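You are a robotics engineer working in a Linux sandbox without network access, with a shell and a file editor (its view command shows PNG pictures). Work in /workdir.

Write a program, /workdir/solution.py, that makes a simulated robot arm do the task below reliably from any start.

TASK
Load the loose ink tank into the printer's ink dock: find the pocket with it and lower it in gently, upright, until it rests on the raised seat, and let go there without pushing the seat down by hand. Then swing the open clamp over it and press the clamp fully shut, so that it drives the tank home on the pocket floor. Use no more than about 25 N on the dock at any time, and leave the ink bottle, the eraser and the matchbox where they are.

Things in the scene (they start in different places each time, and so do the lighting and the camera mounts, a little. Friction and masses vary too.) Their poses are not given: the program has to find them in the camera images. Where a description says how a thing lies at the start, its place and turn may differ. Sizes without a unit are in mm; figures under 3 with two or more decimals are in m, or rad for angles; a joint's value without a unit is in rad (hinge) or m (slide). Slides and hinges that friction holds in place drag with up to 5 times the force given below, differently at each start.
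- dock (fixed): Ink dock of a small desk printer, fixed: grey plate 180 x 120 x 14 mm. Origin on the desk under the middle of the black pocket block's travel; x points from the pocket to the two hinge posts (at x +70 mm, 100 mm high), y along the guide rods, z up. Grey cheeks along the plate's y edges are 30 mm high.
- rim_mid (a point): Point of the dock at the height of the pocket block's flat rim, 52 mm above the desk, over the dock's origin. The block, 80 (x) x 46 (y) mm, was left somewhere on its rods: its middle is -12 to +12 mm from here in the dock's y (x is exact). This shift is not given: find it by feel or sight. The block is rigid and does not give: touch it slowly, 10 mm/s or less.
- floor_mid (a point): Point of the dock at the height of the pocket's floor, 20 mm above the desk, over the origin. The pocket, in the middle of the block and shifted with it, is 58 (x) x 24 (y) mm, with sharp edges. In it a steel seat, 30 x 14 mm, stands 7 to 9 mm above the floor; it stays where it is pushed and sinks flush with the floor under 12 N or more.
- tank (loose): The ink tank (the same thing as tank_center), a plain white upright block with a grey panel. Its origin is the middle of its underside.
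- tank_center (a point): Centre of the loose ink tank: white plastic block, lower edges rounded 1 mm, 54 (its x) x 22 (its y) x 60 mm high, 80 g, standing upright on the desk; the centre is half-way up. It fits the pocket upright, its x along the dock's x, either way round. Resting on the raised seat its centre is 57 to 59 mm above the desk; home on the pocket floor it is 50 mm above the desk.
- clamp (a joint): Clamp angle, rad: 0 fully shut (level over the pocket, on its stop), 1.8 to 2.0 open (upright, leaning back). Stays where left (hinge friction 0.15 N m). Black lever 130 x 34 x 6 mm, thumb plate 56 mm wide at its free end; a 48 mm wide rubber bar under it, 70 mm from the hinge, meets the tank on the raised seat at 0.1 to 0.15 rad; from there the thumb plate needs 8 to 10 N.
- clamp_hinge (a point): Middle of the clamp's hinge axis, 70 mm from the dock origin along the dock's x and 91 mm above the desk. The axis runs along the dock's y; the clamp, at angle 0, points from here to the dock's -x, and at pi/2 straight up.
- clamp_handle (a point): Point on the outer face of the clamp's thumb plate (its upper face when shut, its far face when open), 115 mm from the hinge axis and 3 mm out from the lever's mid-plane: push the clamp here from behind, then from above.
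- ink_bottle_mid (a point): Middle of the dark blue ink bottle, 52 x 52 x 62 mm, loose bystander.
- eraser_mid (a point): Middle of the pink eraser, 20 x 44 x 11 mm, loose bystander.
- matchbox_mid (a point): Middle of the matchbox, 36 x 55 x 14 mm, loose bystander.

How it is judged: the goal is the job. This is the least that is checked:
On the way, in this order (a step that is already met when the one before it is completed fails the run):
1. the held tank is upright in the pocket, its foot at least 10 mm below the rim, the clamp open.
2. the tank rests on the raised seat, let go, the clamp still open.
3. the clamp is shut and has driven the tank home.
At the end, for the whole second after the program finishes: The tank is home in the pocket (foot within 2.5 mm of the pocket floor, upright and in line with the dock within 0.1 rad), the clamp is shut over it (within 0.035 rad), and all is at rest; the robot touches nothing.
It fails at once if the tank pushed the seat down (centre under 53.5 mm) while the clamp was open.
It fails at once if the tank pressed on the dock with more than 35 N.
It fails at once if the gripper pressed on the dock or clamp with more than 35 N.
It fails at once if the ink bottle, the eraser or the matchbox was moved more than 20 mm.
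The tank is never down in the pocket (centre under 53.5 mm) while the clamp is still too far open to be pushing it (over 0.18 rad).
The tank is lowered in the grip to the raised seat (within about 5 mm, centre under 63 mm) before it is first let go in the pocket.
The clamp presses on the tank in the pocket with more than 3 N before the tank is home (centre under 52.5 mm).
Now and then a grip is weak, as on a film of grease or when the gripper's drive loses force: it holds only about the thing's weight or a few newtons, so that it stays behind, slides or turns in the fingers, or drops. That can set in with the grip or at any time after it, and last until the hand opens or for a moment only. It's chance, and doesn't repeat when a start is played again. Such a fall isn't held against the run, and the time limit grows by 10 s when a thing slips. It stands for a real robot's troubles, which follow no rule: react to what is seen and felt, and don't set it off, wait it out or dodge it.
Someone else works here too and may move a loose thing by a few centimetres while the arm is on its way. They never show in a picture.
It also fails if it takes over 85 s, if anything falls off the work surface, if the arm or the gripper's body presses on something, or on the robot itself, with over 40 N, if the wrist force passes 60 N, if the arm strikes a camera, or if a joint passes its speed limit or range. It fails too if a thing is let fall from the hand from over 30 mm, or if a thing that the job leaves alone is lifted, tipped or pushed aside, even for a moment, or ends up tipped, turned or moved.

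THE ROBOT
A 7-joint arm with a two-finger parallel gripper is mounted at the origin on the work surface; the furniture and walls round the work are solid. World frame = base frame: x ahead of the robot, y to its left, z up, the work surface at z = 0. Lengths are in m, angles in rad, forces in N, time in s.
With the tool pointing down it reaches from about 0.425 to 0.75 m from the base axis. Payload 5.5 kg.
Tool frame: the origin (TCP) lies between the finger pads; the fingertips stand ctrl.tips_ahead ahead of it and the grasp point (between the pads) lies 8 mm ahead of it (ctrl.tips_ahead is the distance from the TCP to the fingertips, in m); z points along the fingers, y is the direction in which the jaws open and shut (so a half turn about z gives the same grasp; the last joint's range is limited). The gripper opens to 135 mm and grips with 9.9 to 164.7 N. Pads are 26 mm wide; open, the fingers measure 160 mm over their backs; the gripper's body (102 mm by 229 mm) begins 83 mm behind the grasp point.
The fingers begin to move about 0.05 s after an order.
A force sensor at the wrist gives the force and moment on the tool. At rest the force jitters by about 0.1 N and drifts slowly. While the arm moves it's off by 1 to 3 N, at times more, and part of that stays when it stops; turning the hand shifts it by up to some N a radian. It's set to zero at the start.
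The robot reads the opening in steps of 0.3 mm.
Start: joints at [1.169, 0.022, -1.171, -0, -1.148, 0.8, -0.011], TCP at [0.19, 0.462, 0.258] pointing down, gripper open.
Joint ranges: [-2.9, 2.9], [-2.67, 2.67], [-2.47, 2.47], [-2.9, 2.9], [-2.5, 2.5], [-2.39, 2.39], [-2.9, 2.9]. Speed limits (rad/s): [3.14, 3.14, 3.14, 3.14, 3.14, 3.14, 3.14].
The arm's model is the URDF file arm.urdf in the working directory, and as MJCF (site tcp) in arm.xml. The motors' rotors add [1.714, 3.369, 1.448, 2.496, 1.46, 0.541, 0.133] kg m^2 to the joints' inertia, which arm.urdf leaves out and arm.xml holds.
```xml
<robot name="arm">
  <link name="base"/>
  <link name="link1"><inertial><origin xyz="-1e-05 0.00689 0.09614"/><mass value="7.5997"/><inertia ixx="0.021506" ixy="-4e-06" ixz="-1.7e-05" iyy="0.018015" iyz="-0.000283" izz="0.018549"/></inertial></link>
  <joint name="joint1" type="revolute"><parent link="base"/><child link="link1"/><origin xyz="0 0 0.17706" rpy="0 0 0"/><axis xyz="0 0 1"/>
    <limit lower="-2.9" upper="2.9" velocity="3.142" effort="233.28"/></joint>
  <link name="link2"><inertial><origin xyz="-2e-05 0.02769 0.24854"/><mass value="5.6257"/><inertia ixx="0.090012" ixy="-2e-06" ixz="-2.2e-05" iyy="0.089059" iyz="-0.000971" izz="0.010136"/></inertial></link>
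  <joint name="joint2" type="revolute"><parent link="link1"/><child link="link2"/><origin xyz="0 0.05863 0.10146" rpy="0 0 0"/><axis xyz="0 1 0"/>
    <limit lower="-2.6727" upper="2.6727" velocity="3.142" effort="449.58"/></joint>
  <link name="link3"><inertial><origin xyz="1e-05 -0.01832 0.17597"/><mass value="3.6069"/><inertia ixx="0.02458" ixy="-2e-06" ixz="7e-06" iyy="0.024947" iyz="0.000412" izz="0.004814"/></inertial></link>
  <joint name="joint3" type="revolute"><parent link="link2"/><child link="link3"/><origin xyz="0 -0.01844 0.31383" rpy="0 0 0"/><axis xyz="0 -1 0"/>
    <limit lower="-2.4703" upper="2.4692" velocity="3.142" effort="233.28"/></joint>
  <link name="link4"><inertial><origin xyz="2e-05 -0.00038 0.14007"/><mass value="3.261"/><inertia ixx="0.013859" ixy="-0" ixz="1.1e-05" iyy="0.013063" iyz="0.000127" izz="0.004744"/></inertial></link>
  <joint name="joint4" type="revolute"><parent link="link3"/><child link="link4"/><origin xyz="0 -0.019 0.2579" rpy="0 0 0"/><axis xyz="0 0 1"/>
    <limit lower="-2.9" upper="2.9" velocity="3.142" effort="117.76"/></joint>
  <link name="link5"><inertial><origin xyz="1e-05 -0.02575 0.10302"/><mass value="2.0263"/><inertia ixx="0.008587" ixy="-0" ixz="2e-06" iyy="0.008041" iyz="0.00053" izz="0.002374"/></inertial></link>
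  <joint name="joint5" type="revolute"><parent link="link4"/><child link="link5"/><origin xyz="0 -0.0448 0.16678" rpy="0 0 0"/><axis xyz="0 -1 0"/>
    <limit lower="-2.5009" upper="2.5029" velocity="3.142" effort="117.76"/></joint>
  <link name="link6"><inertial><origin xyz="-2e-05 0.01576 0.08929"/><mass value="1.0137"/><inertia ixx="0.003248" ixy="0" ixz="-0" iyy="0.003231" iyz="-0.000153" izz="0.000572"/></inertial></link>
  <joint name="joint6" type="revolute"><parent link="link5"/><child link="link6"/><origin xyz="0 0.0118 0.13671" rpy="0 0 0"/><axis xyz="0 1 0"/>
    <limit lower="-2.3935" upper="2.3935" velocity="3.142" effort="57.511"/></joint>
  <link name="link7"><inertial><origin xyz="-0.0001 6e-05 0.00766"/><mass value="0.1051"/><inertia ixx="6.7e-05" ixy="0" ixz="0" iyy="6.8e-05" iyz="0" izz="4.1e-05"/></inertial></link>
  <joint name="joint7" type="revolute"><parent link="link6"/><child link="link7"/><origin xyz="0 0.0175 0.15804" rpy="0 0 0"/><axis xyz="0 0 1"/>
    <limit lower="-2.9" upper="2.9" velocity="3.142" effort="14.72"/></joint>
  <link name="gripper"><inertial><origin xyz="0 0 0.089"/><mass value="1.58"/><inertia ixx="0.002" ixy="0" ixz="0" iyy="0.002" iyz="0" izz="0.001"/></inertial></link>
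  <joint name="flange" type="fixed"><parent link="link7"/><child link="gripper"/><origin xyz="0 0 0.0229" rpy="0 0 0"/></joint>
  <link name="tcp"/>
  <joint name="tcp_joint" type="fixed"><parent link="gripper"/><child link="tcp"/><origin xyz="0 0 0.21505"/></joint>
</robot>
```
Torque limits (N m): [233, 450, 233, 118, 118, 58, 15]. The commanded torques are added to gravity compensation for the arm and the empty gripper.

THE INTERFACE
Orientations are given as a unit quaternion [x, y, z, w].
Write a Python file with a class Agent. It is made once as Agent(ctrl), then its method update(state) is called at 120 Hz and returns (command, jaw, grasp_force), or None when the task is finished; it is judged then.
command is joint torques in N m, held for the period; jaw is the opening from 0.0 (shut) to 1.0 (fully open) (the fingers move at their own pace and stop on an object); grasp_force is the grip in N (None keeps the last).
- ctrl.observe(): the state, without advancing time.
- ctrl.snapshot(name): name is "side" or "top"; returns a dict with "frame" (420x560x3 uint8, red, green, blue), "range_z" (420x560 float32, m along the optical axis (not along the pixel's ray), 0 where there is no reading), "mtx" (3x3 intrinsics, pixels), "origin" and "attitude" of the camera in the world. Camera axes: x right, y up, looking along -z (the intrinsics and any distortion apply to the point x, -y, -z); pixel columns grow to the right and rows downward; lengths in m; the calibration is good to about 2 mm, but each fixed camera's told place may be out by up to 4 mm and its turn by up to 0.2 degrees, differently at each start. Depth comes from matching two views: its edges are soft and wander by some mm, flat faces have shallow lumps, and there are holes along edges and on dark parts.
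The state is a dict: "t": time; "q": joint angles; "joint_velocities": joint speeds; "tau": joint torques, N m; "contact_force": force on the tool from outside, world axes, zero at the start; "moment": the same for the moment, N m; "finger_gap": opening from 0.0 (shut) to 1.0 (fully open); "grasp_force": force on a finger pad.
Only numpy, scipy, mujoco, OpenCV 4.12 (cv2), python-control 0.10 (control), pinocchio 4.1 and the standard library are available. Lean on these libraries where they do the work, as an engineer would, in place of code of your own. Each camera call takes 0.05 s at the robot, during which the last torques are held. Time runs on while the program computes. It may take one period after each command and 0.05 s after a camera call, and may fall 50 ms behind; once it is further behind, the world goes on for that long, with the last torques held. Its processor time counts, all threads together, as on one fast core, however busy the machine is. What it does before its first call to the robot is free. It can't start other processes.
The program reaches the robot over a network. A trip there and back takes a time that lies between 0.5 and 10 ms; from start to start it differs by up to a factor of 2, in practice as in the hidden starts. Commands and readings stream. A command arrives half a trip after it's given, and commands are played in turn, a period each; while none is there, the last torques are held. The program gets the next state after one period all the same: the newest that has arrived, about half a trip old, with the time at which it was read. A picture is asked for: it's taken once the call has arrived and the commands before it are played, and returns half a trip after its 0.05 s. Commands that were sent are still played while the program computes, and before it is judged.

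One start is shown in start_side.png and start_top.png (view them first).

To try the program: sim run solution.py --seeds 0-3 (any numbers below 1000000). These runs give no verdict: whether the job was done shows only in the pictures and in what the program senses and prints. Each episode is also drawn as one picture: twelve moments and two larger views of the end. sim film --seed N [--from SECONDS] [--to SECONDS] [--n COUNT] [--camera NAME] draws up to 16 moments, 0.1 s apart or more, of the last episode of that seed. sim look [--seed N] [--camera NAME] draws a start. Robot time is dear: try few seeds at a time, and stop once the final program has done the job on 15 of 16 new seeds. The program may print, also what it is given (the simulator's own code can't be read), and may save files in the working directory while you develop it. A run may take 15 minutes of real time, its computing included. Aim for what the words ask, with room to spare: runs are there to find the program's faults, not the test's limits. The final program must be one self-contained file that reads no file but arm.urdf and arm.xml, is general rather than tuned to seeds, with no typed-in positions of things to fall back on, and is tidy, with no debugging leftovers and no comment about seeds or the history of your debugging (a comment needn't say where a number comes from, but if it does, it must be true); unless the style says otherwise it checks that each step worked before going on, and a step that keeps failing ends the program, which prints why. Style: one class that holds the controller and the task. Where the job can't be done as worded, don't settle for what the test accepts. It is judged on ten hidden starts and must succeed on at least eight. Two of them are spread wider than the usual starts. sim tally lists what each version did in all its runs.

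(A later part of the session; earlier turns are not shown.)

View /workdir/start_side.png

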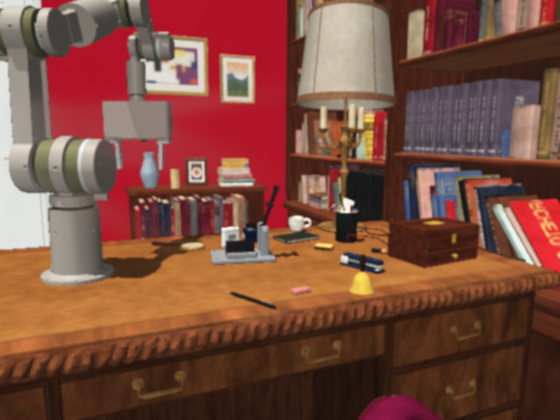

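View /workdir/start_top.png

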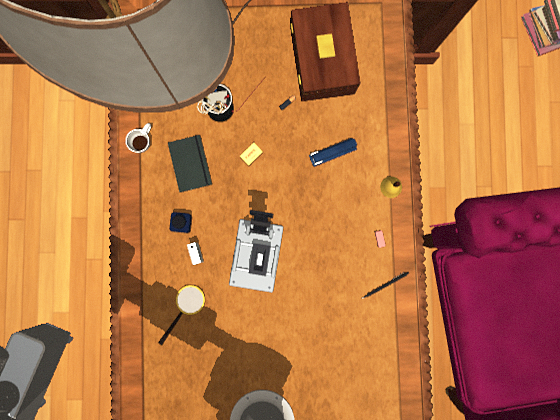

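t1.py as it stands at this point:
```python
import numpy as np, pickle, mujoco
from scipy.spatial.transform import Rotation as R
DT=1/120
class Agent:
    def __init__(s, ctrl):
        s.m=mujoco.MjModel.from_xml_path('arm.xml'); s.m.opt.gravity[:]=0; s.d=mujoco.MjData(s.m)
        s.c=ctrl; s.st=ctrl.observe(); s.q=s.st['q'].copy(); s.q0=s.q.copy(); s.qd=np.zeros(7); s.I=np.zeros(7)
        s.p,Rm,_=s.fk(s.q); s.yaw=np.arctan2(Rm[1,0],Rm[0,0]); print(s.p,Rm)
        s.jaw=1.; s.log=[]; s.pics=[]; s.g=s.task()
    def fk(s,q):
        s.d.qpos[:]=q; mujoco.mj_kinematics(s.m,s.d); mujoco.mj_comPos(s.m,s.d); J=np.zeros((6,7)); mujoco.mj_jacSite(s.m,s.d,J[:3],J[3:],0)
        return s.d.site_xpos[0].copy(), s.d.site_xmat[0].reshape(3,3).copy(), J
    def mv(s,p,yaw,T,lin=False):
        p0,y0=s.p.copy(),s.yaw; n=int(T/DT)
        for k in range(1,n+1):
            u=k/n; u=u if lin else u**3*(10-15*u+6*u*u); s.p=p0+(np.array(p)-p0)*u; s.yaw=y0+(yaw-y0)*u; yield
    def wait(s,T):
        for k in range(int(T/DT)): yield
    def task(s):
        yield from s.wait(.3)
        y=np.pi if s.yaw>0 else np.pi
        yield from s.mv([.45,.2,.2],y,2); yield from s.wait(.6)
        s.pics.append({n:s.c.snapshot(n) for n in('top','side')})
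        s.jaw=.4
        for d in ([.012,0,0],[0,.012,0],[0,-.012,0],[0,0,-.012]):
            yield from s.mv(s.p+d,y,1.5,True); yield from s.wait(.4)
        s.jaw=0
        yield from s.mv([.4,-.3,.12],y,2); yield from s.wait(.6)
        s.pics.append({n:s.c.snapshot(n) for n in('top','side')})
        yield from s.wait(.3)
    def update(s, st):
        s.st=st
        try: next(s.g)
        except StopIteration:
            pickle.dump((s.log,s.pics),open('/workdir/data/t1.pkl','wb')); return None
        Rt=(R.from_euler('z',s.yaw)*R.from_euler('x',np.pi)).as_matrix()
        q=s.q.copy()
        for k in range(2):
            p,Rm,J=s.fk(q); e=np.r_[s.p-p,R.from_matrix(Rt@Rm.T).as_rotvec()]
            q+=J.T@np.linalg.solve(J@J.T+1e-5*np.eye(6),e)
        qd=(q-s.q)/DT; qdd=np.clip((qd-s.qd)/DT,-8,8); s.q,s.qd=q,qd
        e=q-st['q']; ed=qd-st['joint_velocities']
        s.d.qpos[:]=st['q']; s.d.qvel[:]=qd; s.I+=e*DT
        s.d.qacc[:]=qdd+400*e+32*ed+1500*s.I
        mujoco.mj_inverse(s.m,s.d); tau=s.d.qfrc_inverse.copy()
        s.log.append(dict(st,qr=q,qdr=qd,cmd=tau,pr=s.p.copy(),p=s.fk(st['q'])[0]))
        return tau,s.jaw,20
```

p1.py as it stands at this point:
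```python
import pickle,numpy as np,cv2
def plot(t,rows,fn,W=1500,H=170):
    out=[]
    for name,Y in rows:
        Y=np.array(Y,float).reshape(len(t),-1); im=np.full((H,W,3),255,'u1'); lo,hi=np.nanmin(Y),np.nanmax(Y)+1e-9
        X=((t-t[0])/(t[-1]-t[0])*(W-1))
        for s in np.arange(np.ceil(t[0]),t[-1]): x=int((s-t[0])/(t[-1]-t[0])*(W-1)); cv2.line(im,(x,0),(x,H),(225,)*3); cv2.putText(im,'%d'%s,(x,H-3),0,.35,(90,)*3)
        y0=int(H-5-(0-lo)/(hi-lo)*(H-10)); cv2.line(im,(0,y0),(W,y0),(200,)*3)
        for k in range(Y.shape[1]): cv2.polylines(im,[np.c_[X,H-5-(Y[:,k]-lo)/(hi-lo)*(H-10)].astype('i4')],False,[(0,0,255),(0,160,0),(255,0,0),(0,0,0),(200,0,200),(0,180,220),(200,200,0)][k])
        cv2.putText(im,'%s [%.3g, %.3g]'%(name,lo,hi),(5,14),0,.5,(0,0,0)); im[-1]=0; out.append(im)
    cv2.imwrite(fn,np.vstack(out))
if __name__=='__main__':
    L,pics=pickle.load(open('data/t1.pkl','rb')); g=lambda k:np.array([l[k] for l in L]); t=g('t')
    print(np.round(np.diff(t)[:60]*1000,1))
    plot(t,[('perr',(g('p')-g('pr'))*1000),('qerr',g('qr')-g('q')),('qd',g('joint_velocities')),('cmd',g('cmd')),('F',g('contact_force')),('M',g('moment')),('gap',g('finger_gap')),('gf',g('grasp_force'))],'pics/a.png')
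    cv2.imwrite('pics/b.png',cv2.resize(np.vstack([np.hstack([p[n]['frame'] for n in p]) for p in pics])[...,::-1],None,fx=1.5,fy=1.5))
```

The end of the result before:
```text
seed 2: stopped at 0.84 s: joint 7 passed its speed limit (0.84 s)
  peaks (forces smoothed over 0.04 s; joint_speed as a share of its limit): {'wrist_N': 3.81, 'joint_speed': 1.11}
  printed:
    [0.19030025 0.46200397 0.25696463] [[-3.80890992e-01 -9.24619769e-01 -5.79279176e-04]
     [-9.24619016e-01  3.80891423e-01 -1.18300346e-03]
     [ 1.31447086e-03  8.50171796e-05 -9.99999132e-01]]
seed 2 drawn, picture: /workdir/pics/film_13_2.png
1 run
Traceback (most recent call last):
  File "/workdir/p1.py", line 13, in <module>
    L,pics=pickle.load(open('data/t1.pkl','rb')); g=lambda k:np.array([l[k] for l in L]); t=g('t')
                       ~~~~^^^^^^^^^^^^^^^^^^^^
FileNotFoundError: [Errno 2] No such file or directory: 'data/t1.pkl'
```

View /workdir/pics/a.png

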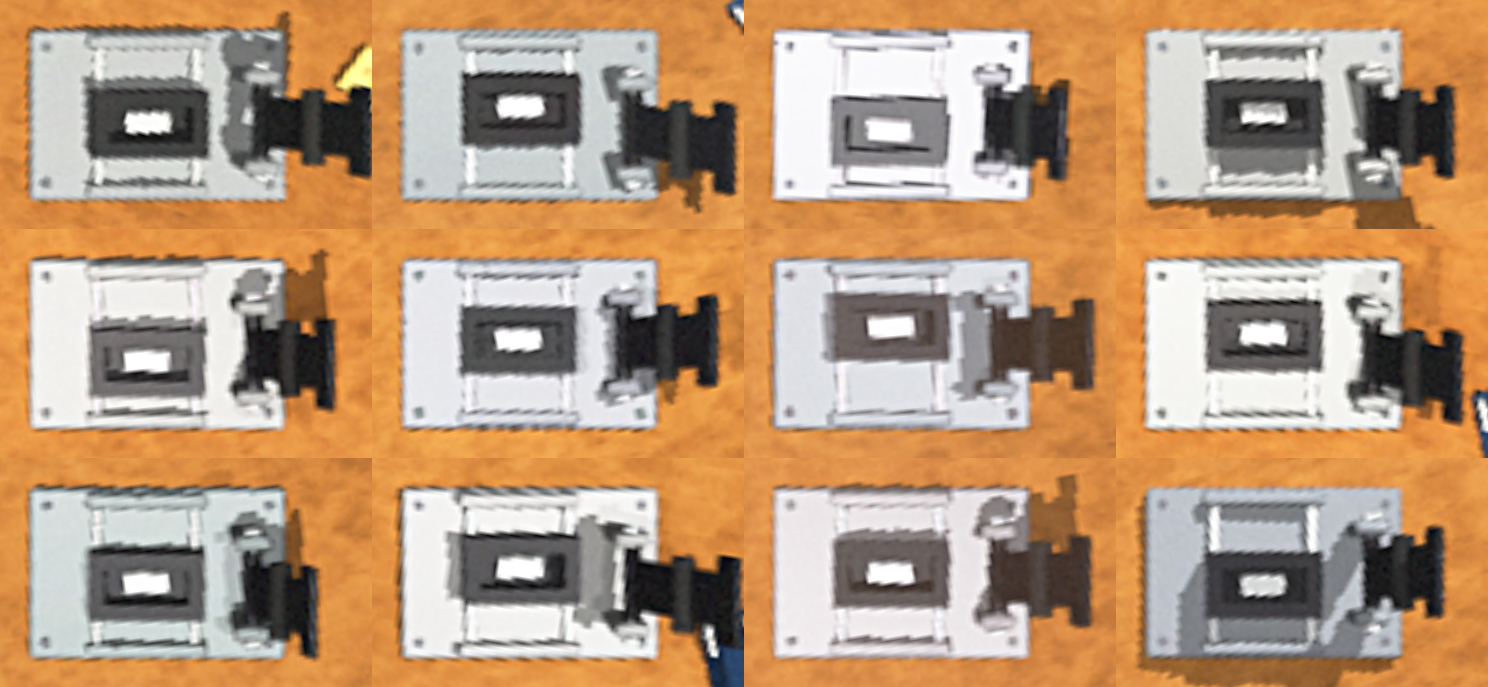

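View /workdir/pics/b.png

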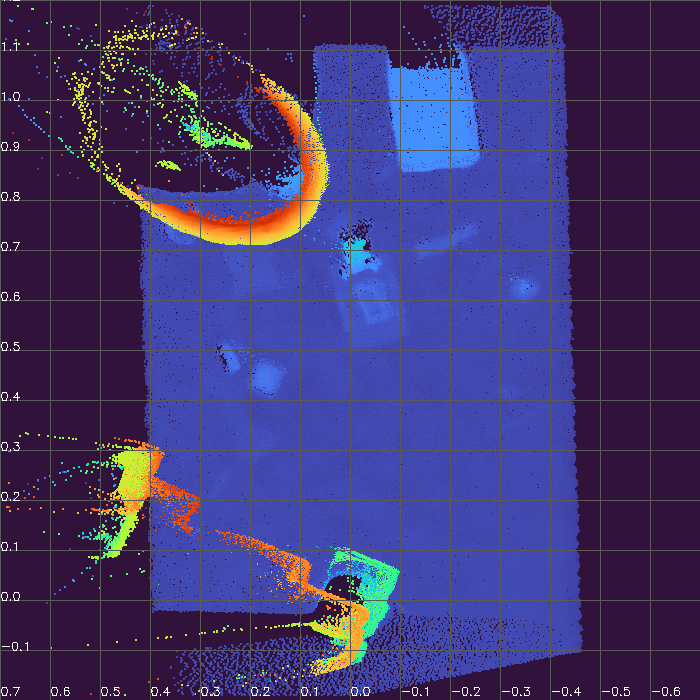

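```bash
cd /workdir; sed -i "s/s.yaw=np.arctan2(Rm\[1,0\],Rm\[0,0\])/s.yaw=np.arctan2(-Rm[1,0],-Rm[0,0])/; s/y=np.pi if s.yaw>0 else np.pi/y=0/; s/R.from_euler('x',np.pi)/R.from_euler('y',np.pi)/" t1.py; sim run t1.py --seeds 2; python p1.py
```

View /workdir/pics/a.png

View /workdir/pics/b.png

```text
seed 2: ran (14.98 s, 0.06 s of it while the program computed)
  peaks (forces smoothed over 0.04 s; joint_speed as a share of its limit): {'wrist_N': 3.81, 'joint_speed': 0.35}
  printed:
    [0.19030025 0.46200397 0.25696463] [[-3.80890992e-01 -9.24619769e-01 -5.79279176e-04]
     [-9.24619016e-01  3.80891423e-01 -1.18300346e-03]
     [ 1.31447086e-03  8.50171796e-05 -9.99999132e-01]]
seed 2 drawn, picture: /workdir/pics/film_14_2.png
1 run
[8.3 8.4 8.3 8.3 8.4 8.3 8.3 8.4 8.3 8.3 8.4 8.3 8.3 8.4 8.3 8.3 8.4 8.3
 8.3 8.4 8.3 8.3 8.4 8.3 8.3 8.4 8.3 8.3 8.4 8.3 8.3 8.4 8.3 8.3 8.4 8.3
 8.3 8.4 8.3 8.3 8.4 8.3 8.3 8.4 8.3 8.3 8.4 8.3 8.3 8.4 8.3 8.3 8.4 8.3
 8.3 8.4 8.3 8.3 8.4 8.3]
```

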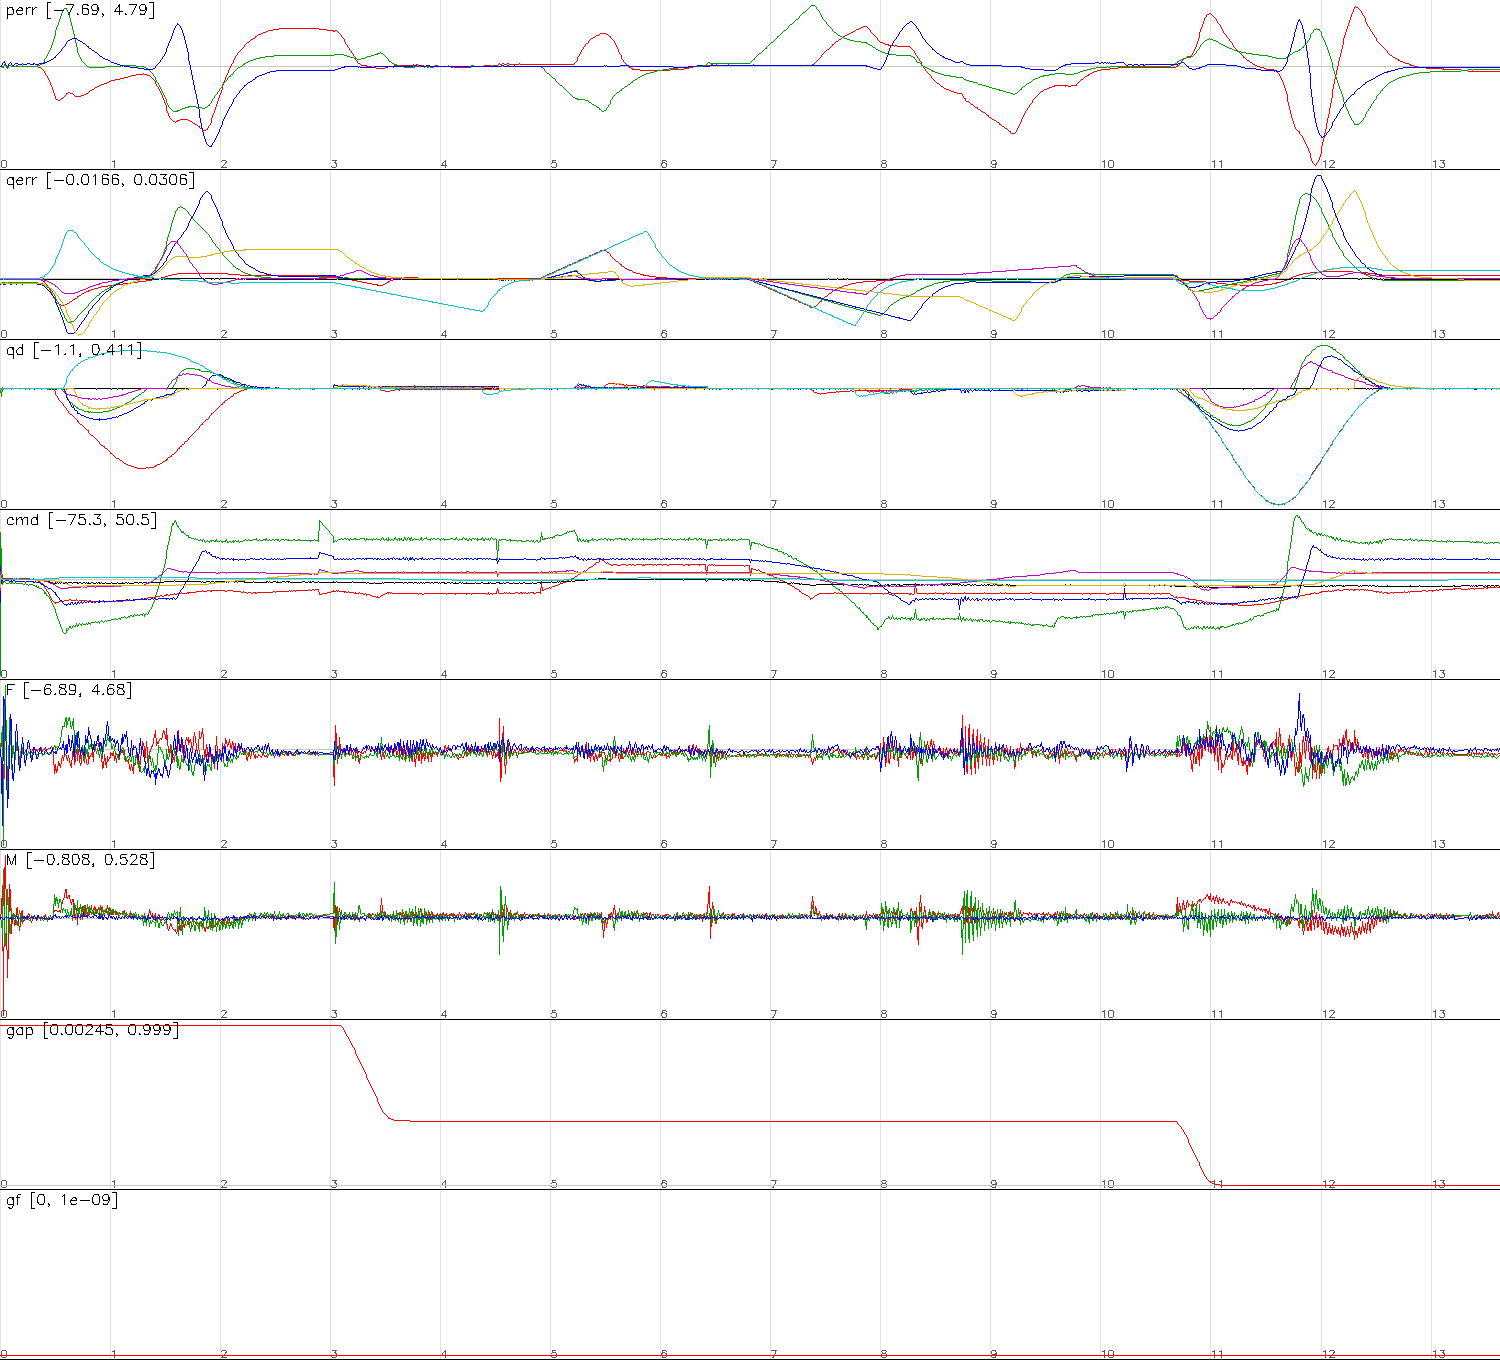

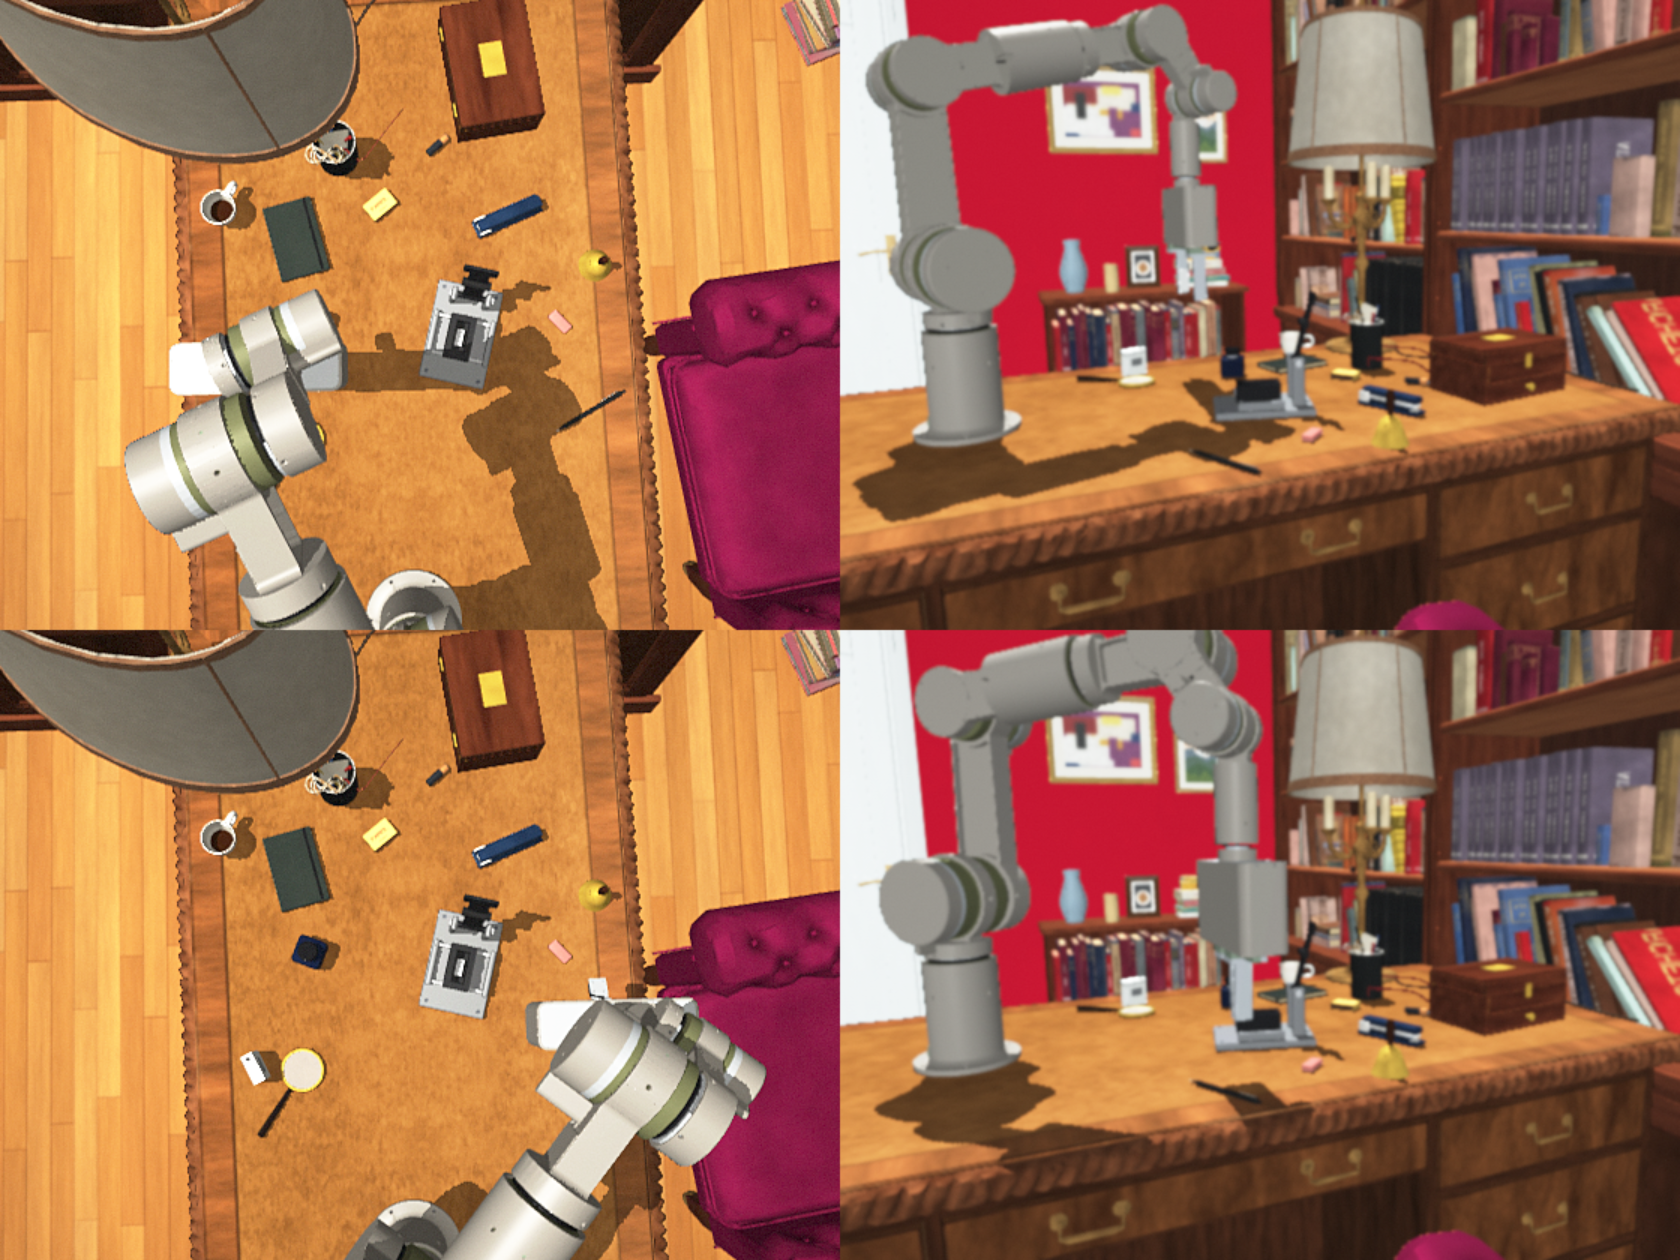

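```bash
cd /workdir; cat > p2.py <<'E'
from p1 import *
import mujoco
from scipy.signal import savgol_filter as sg
L,pics=pickle.load(open('data/t1.pkl','rb')); g=lambda k:np.array([l[k] for l in L]); t=g('t')
m=mujoco.MjModel.from_xml_path('arm.xml'); d=mujoco.MjData(m)
q,qd,cmd,tau=g('q'),g('joint_velocities'),g('cmd'),g('tau'); qdd=sg(qd,15,2,deriv=1,delta=1/120,axis=0)
G=[];D=[]
for a,b,c in zip(q,qd,qdd):
    d.qpos[:]=a;d.qvel[:]=0;d.qacc[:]=0;mujoco.mj_inverse(m,d);G.append(d.qfrc_inverse.copy())
    d.qvel[:]=b;d.qacc[:]=c;mujoco.mj_inverse(m,d);D.append(d.qfrc_inverse-G[-1])
G=np.array(G);D=np.array(D); fr=cmd-D
M=np.zeros((7,7)); mujoco.mj_fullM(m,d,M) if False else None
print('qnoise',q[20:36].std(0),'qd',qd[300:340].std(0))
print('t jumps',[(round(t[i],3),round(x,4)) for i,x in enumerate(np.diff(t)) if abs(x-1/120)>.001])
for lag in range(6): print(lag,np.std((tau-G)[lag:][:340]-cmd[:340],axis=0).round(2))
print(np.round(cmd[:12,1],1),np.round((tau-G)[:12,1],1),np.round(qd[:12,1],4))
ims=[]
for j in range(7):
    im=np.full((400,500,3),255,'u1'); v=np.sign(qd[:,j])*np.sqrt(abs(qd[:,j])); s=abs(fr[30:,j]).max()
    for a,b in zip(v,fr[:,j]): cv2.circle(im,(int(250+a*240),int(200-b/s*190)),1,(0,0,0))
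    cv2.putText(im,'j%d max %.1f'%(j+1,s),(5,15),0,.5,(0,0,255)); cv2.line(im,(0,200),(500,200),(200,0,0)); ims.append(im)
    k=abs(qd[:,j])>.012
    if k.sum()>20:
        sgn=np.sign(qd[k,j]); A=np.c_[sgn,qd[k,j],sgn*abs(G[k,j]),np.ones(k.sum())]; c=np.linalg.lstsq(A,fr[k,j],rcond=None)[0]; print(j+1,c.round(3),np.std(A@c-fr[k,j]).round(2),'G',G[:,j].min().round(1),G[:,j].max().round(1), 'mean',np.mean(sgn*fr[k,j]).round(2))
ims.append(ims[0]*0); cv2.imwrite('pics/a.png',np.vstack([np.hstack(ims[:4]),np.hstack(ims[4:])]))
k=(t>8.2)&(t<9.6)
plot(t[k],[('qd',qd[k]),('cmd',cmd[k]-cmd[k].mean(0)),('tau',tau[k]-tau[k].mean(0)),('F',g('contact_force')[k])],'pics/b.png')
E
python p2.py
```

View /workdir/pics/a.png

View /workdir/pics/b.png

```text
qnoise [3.64153522e-06 2.64734337e-05 3.25300476e-05 5.09435864e-06
 1.61763987e-05 9.30439250e-06 4.31051599e-06] qd [0.0015572  0.00179943 0.00260429 0.00133076 0.00154066 0.00192466
 0.00165321]
t jumps [(np.float64(2.9), np.float64(0.125)), (np.float64(13.217), np.float64(0.1166))]
0 [1.07 6.93 1.76 0.39 0.89 0.58 0.03]
1 [1.08 7.2  2.   0.44 0.98 0.65 0.02]
2 [0.79 0.89 0.37 0.01 0.05 0.03 0.01]
3 [1.07 6.28 1.79 0.4  0.87 0.56 0.02]
4 [1.09 5.69 1.44 0.32 0.7  0.43 0.03]
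5 [1.21 5.26 1.75 0.33 0.77 0.45 0.05]
[-75.3  36.9  12.5  -3.9  -1.7  -1.8  -2.7  -3.2  -3.2  -3.3  -2.8  -3. ] [  0.7  -0.  -65.8  34.2  12.5  -3.9  -1.7  -1.8  -2.7  -3.2  -3.3  -3.3] [ 0.0012  0.001  -0.0752  0.0065 -0.0008 -0.0011  0.002   0.001   0.0011
  0.0016  0.0006  0.0021]
1 [11.34   5.389  0.    -0.121] 0.56 G 0.0 0.0 mean 13.22
2 [28.691 14.14   0.055  0.148] 2.15 G -42.5 -32.2 mean 32.57
3 [11.389  6.006  0.107  0.032] 0.8 G 39.9 41.6 mean 16.36
5 [ 6.017  2.781 -0.159 -0.022] 0.38 G 2.9 4.1 mean 5.69
6 [ 4.666  1.851  0.264 -0.005] 0.25 G -0.1 0.1 mean 4.83
7 [  0.915   0.517 447.275  -0.   ] 0.03 G -0.0 0.0 mean 1.08
```

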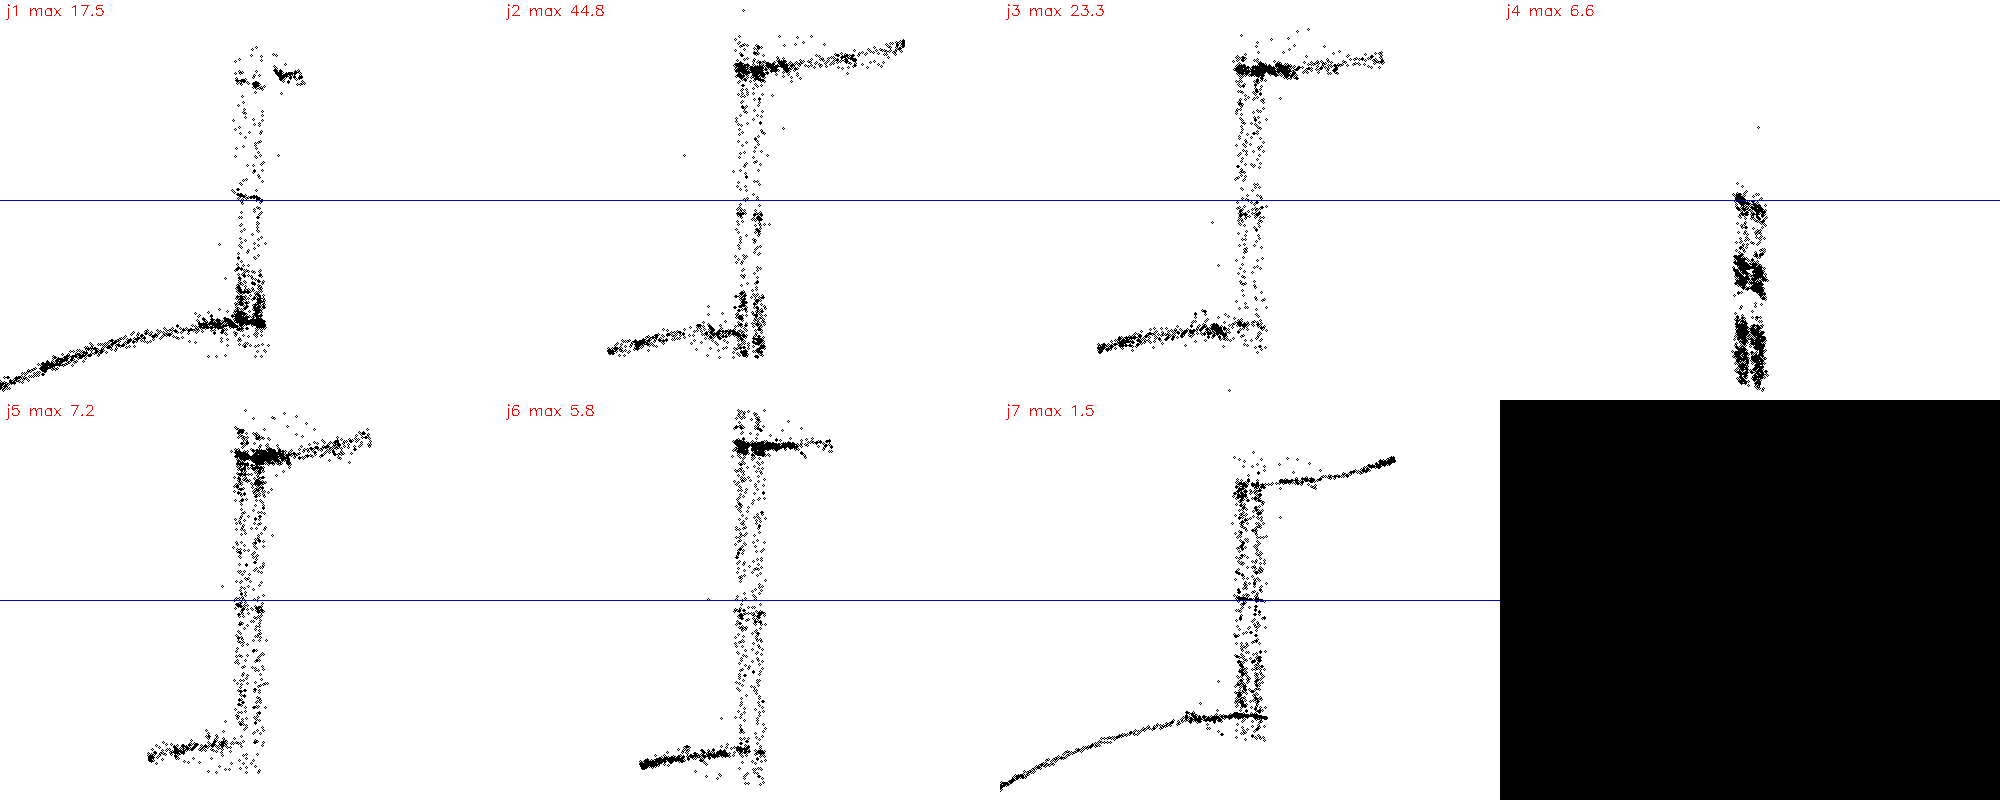

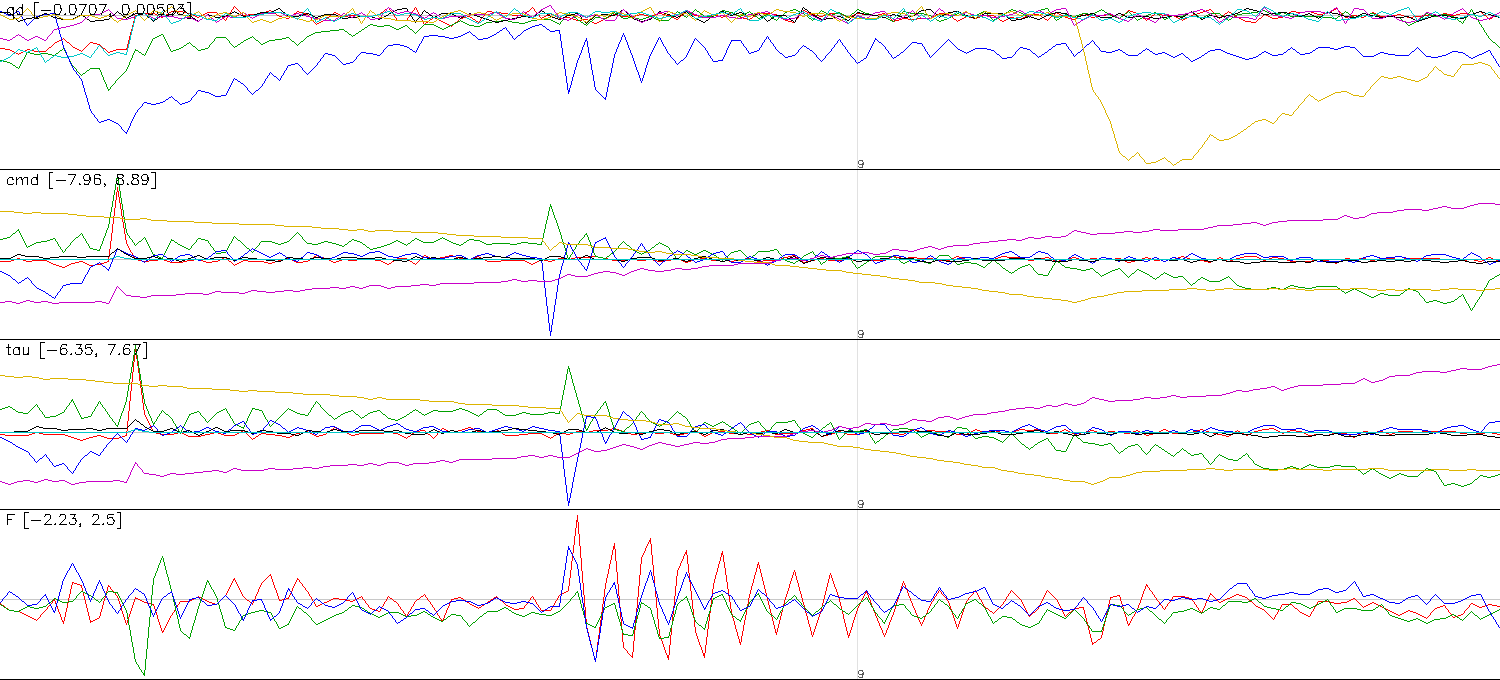

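```bash
cd /workdir; cat > loc.py <<'E'
import numpy as np, mujoco, sys
from p1 import plot
from scipy.spatial.transform import Rotation as R
class Sim:
    tips_ahead=.019
    def __init__(s,fs=1.,delay=1,seed=0):
        s.m=mujoco.MjModel.from_xml_path('arm.xml'); s.m.opt.gravity[:]=0; s.B=s.m.dof_armature.copy(); s.m.dof_armature[:]=.01; s.d=mujoco.MjData(s.m)
        s.q=np.array([1.169,.022,-1.171,0,-1.148,.8,-.011]); s.v=np.zeros(7); s.th=s.q.copy(); s.w=np.zeros(7); s.t=0
        s.K=np.array([25,42,25,15,15,8,2.])*1e3; s.D=s.K*.0012; s.rng=np.random.default_rng(seed)
        s.Fc=np.array([11.3,30.9,15.7,7,5.5,4.67,.92])*fs; s.buf=[np.zeros(7)]*delay
    def observe(s): return dict(t=s.t,q=s.q+s.rng.normal(0,4e-6,7),joint_velocities=s.v+s.rng.normal(0,.0017,7),contact_force=np.zeros(3),moment=np.zeros(3),finger_gap=1.,grasp_force=0.)
    def step(s,u):
        s.buf.append(u); u=s.buf.pop(0); h=1/120/12
        s.d.qpos[:]=s.q; s.d.qvel[:]=s.v; mujoco.mj_forward(s.m,s.d); Mi=np.zeros((7,7)); mujoco.mj_solveM(s.m,s.d,Mi,np.eye(7)); c=s.d.qfrc_bias.copy()
        for _ in range(12):
            sp=s.K*(s.th-s.q)+s.D*(s.w-s.v); s.v+=h*Mi@(sp-c); s.q+=h*s.v
            w=s.w+h*(u-sp-.48*s.Fc*s.w)/s.B; f=s.Fc*(1+.22*np.exp(-(s.w/.002)**2))*h/s.B
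            s.w=np.sign(w)*np.maximum(abs(w)-f,0); s.th+=h*s.w
        s.t+=1/120
E
cat > tune.py <<'E'
from loc import *
DT=1/120
def run(fs,delay,KP=500,KD=34,LAM=12,V0=.002,KI=4,BO=.35,out=None):
    S=Sim(fs,delay); m=mujoco.MjModel.from_xml_path('arm.xml'); m.opt.gravity[:]=0; d=mujoco.MjData(m)
    def fk(q):
        d.qpos[:]=q; mujoco.mj_kinematics(m,d); mujoco.mj_comPos(m,d); J=np.zeros((6,7)); mujoco.mj_jacSite(m,d,J[:3],J[3:],0); return d.site_xpos[0].copy(), d.site_xmat[0].reshape(3,3).copy(), J
    q=S.q.copy(); x=np.r_[fk(q)[0],1.18]; X=[]; 
    def mv(g,T,lin=False):
        nonlocal x; n=int(T/DT); u=np.arange(1,n+1)/n
        u=np.cumsum(np.minimum(1,np.minimum(u,1-u)*T/.1)) if lin else u**3*(10-15*u+6*u*u); u/=u[-1]
        X.extend(x+np.outer(u,np.array(g)-x)); x=np.array(g,float)
    mv(x,.2); mv([.5,-.1,.14,0],2); mv(x-[0,0,.07,0],.9); mv(x,.3); n0=len(X)
    for dd in ([.012,0,0,0],[0,.012,0,0],[0,-.012,0,0],[0,0,-.012,0],[.002,0,0,0],[0,0,-.006,0]): mv(x+dd,1.5,True); mv(x,.3)
    Fc=np.array([11.3,30.9,15.7,7,5.5,4.67,.92]); qd=np.zeros(7); boost=np.zeros(7); qp=q.copy(); L=[]; hist=[(q.copy(),qd.copy())]*2
    for xx in X:
        st=S.observe(); Rt=(R.from_euler('z',xx[3])*R.from_euler('y',np.pi)).as_matrix()
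        p,Rm,J=fk(q); e=np.r_[xx[:3]-p,R.from_matrix(Rt@Rm.T).as_rotvec()]; dq=J.T@np.linalg.solve(J@J.T+1e-5*np.eye(6),e)
        q=q+dq; qdd=np.clip((dq/DT-qd)/DT,-6,6); qd=dq/DT; hist.append((q,qd)); qr,vr=hist[-3]
        e=qr-st['q']; v=st['joint_velocities']; vq=(st['q']-qp)/DT; qp=st['q']
        fk(st['q']); mujoco.mj_crb(m,d); mujoco.mj_makeM(m,d); 
        def Mv(a): r=np.zeros(7); mujoco.mj_mulM(m,d,r,a); return r
        fb=Mv(KP*e+KD*(vr-v)); s=qd+LAM*e; sg=np.clip(s/V0,-1,1)
        mov=(abs(v)>.02)&(v*qd>0); Fc=Fc+mov*np.sign(v)*fb*DT*KI
        stuck=(abs(vq)<.0015)&(abs(s)>V0); boost=np.where(stuck,np.minimum(boost+DT*2.5,BO),boost*.5)
        tau=Mv(qdd)+fb+Fc*(sg*(1+boost)+.48*qd); S.step(tau)
        L.append(np.r_[(fk(st['q'])[0]-fk(qr)[0])*1000,S.v,tau,Fc/S.Fc])
    L=np.array(L)
    if out: plot(np.arange(len(L))*DT,[('e',L[:,:3]),('e2',L[:,:3].clip(-.5,.5)),('v',L[:,3:10].clip(-.05,.05)),('tau',L[:,10:17]),('Fc',L[:,17:])],out)
    return abs(L[:n0,:3]).max().round(2),abs(L[n0:,:3]).max().round(2),L[n0:,:3].std().round(3),np.diff(L[n0:,3:10],axis=0).std().round(5)
if __name__=='__main__':
  for kw in ({},dict(V0=.005),dict(LAM=5),dict(LAM=5,V0=.001),dict(BO=.2),dict(KP=700,KD=42)):
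    print(kw,[tuple(map(float,run(fs,dl,**kw))) for fs,dl in((1,1),(.75,2),(1.3,2))])
  run(1.2,1,out='pics/a.png')
E
python tune.py
```

View /workdir/pics/a.png

```text
{} [(0.72, 1.24, 0.314, 0.00335), (1.43, 1.2, 0.346, 0.00274), (1.57, 2.19, 0.58, 0.00421)]
{'V0': 0.005} [(0.72, 1.46, 0.315, 0.00326), (0.97, 1.3, 0.354, 0.00292), (1.59, 2.33, 0.641, 0.00449)]
{'LAM': 5} [(0.72, 1.24, 0.3, 0.00284), (0.97, 1.29, 0.359, 0.00273), (1.57, 2.17, 0.565, 0.00438)]
{'LAM': 5, 'V0': 0.001} [(0.72, 1.23, 0.316, 0.00309), (1.14, 1.32, 0.359, 0.00286), (1.58, 2.29, 0.561, 0.00457)]
{'BO': 0.2} [(0.72, 1.42, 0.289, 0.00297), (1.43, 1.27, 0.315, 0.00257), (1.58, 2.14, 0.572, 0.00392)]
{'KP': 700, 'KD': 42} [(0.66, 1.17, 0.265, 0.00346), (1.22, 1.08, 0.326, 0.00329), (1.26, 1.79, 0.518, 0.00464)]
```

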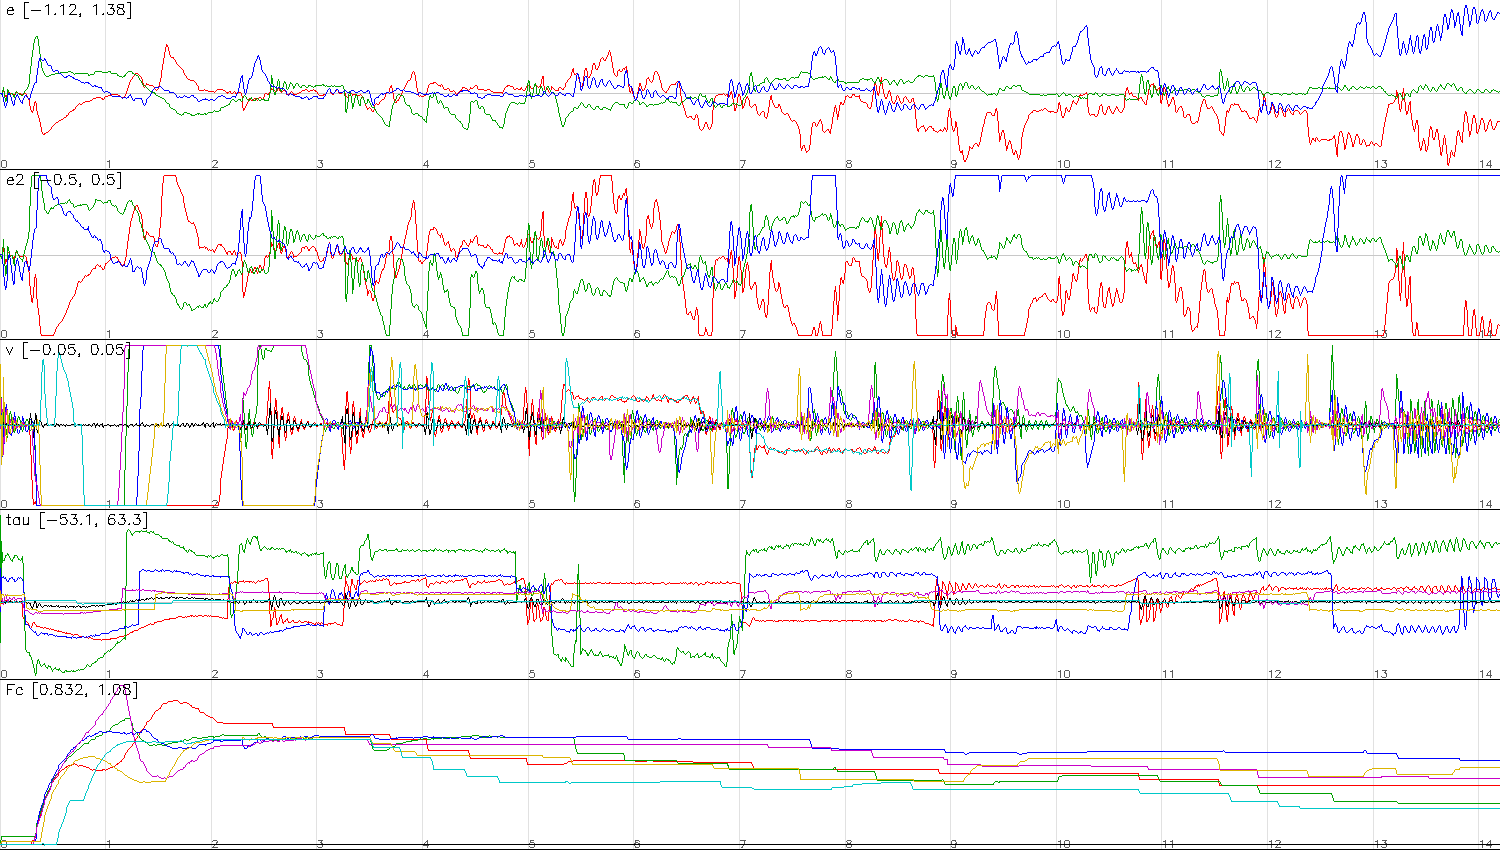

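```bash
cd /workdir; cat >> p2.py <<'E'
vq=np.gradient(q,axis=0)*120; u=tau-G; fr=u-D
rows=[]
k=(t>2.9)&(t<10.6)
for j in (0,1,2,5): rows+= [('v%d'%(j+1),vq[k,j].clip(-.02,.02)),('|fr|%d'%(j+1),abs(fr[k,j]).clip([11.3,30.9,15.7,7,5.5,4.67][j]*.8,None))]
plot(t[k],rows,'pics/a.png')
print(np.diff(q[800:830,3]))
E
python p2.py | tail -8
```

View /workdir/pics/a.png

```text
[ 1.01501955e-05 -2.24560127e-06  5.89097922e-06  4.34314456e-06
 -4.60886935e-06 -1.89239094e-06 -1.74080011e-06  4.67446563e-06
 -1.27534167e-05  4.92786359e-06 -2.31087531e-06  7.05163747e-06
 -1.96710372e-06  3.91438014e-06  1.61176941e-06 -1.41555137e-05
  7.10330429e-06 -1.08802603e-05  9.82883600e-06 -5.45447004e-07
 -2.10042020e-06  1.34207514e-05 -1.01404739e-05 -6.62115685e-06
  1.55859588e-05 -1.27137771e-05  7.84407009e-06 -8.73513987e-06
  1.39938314e-06]
```

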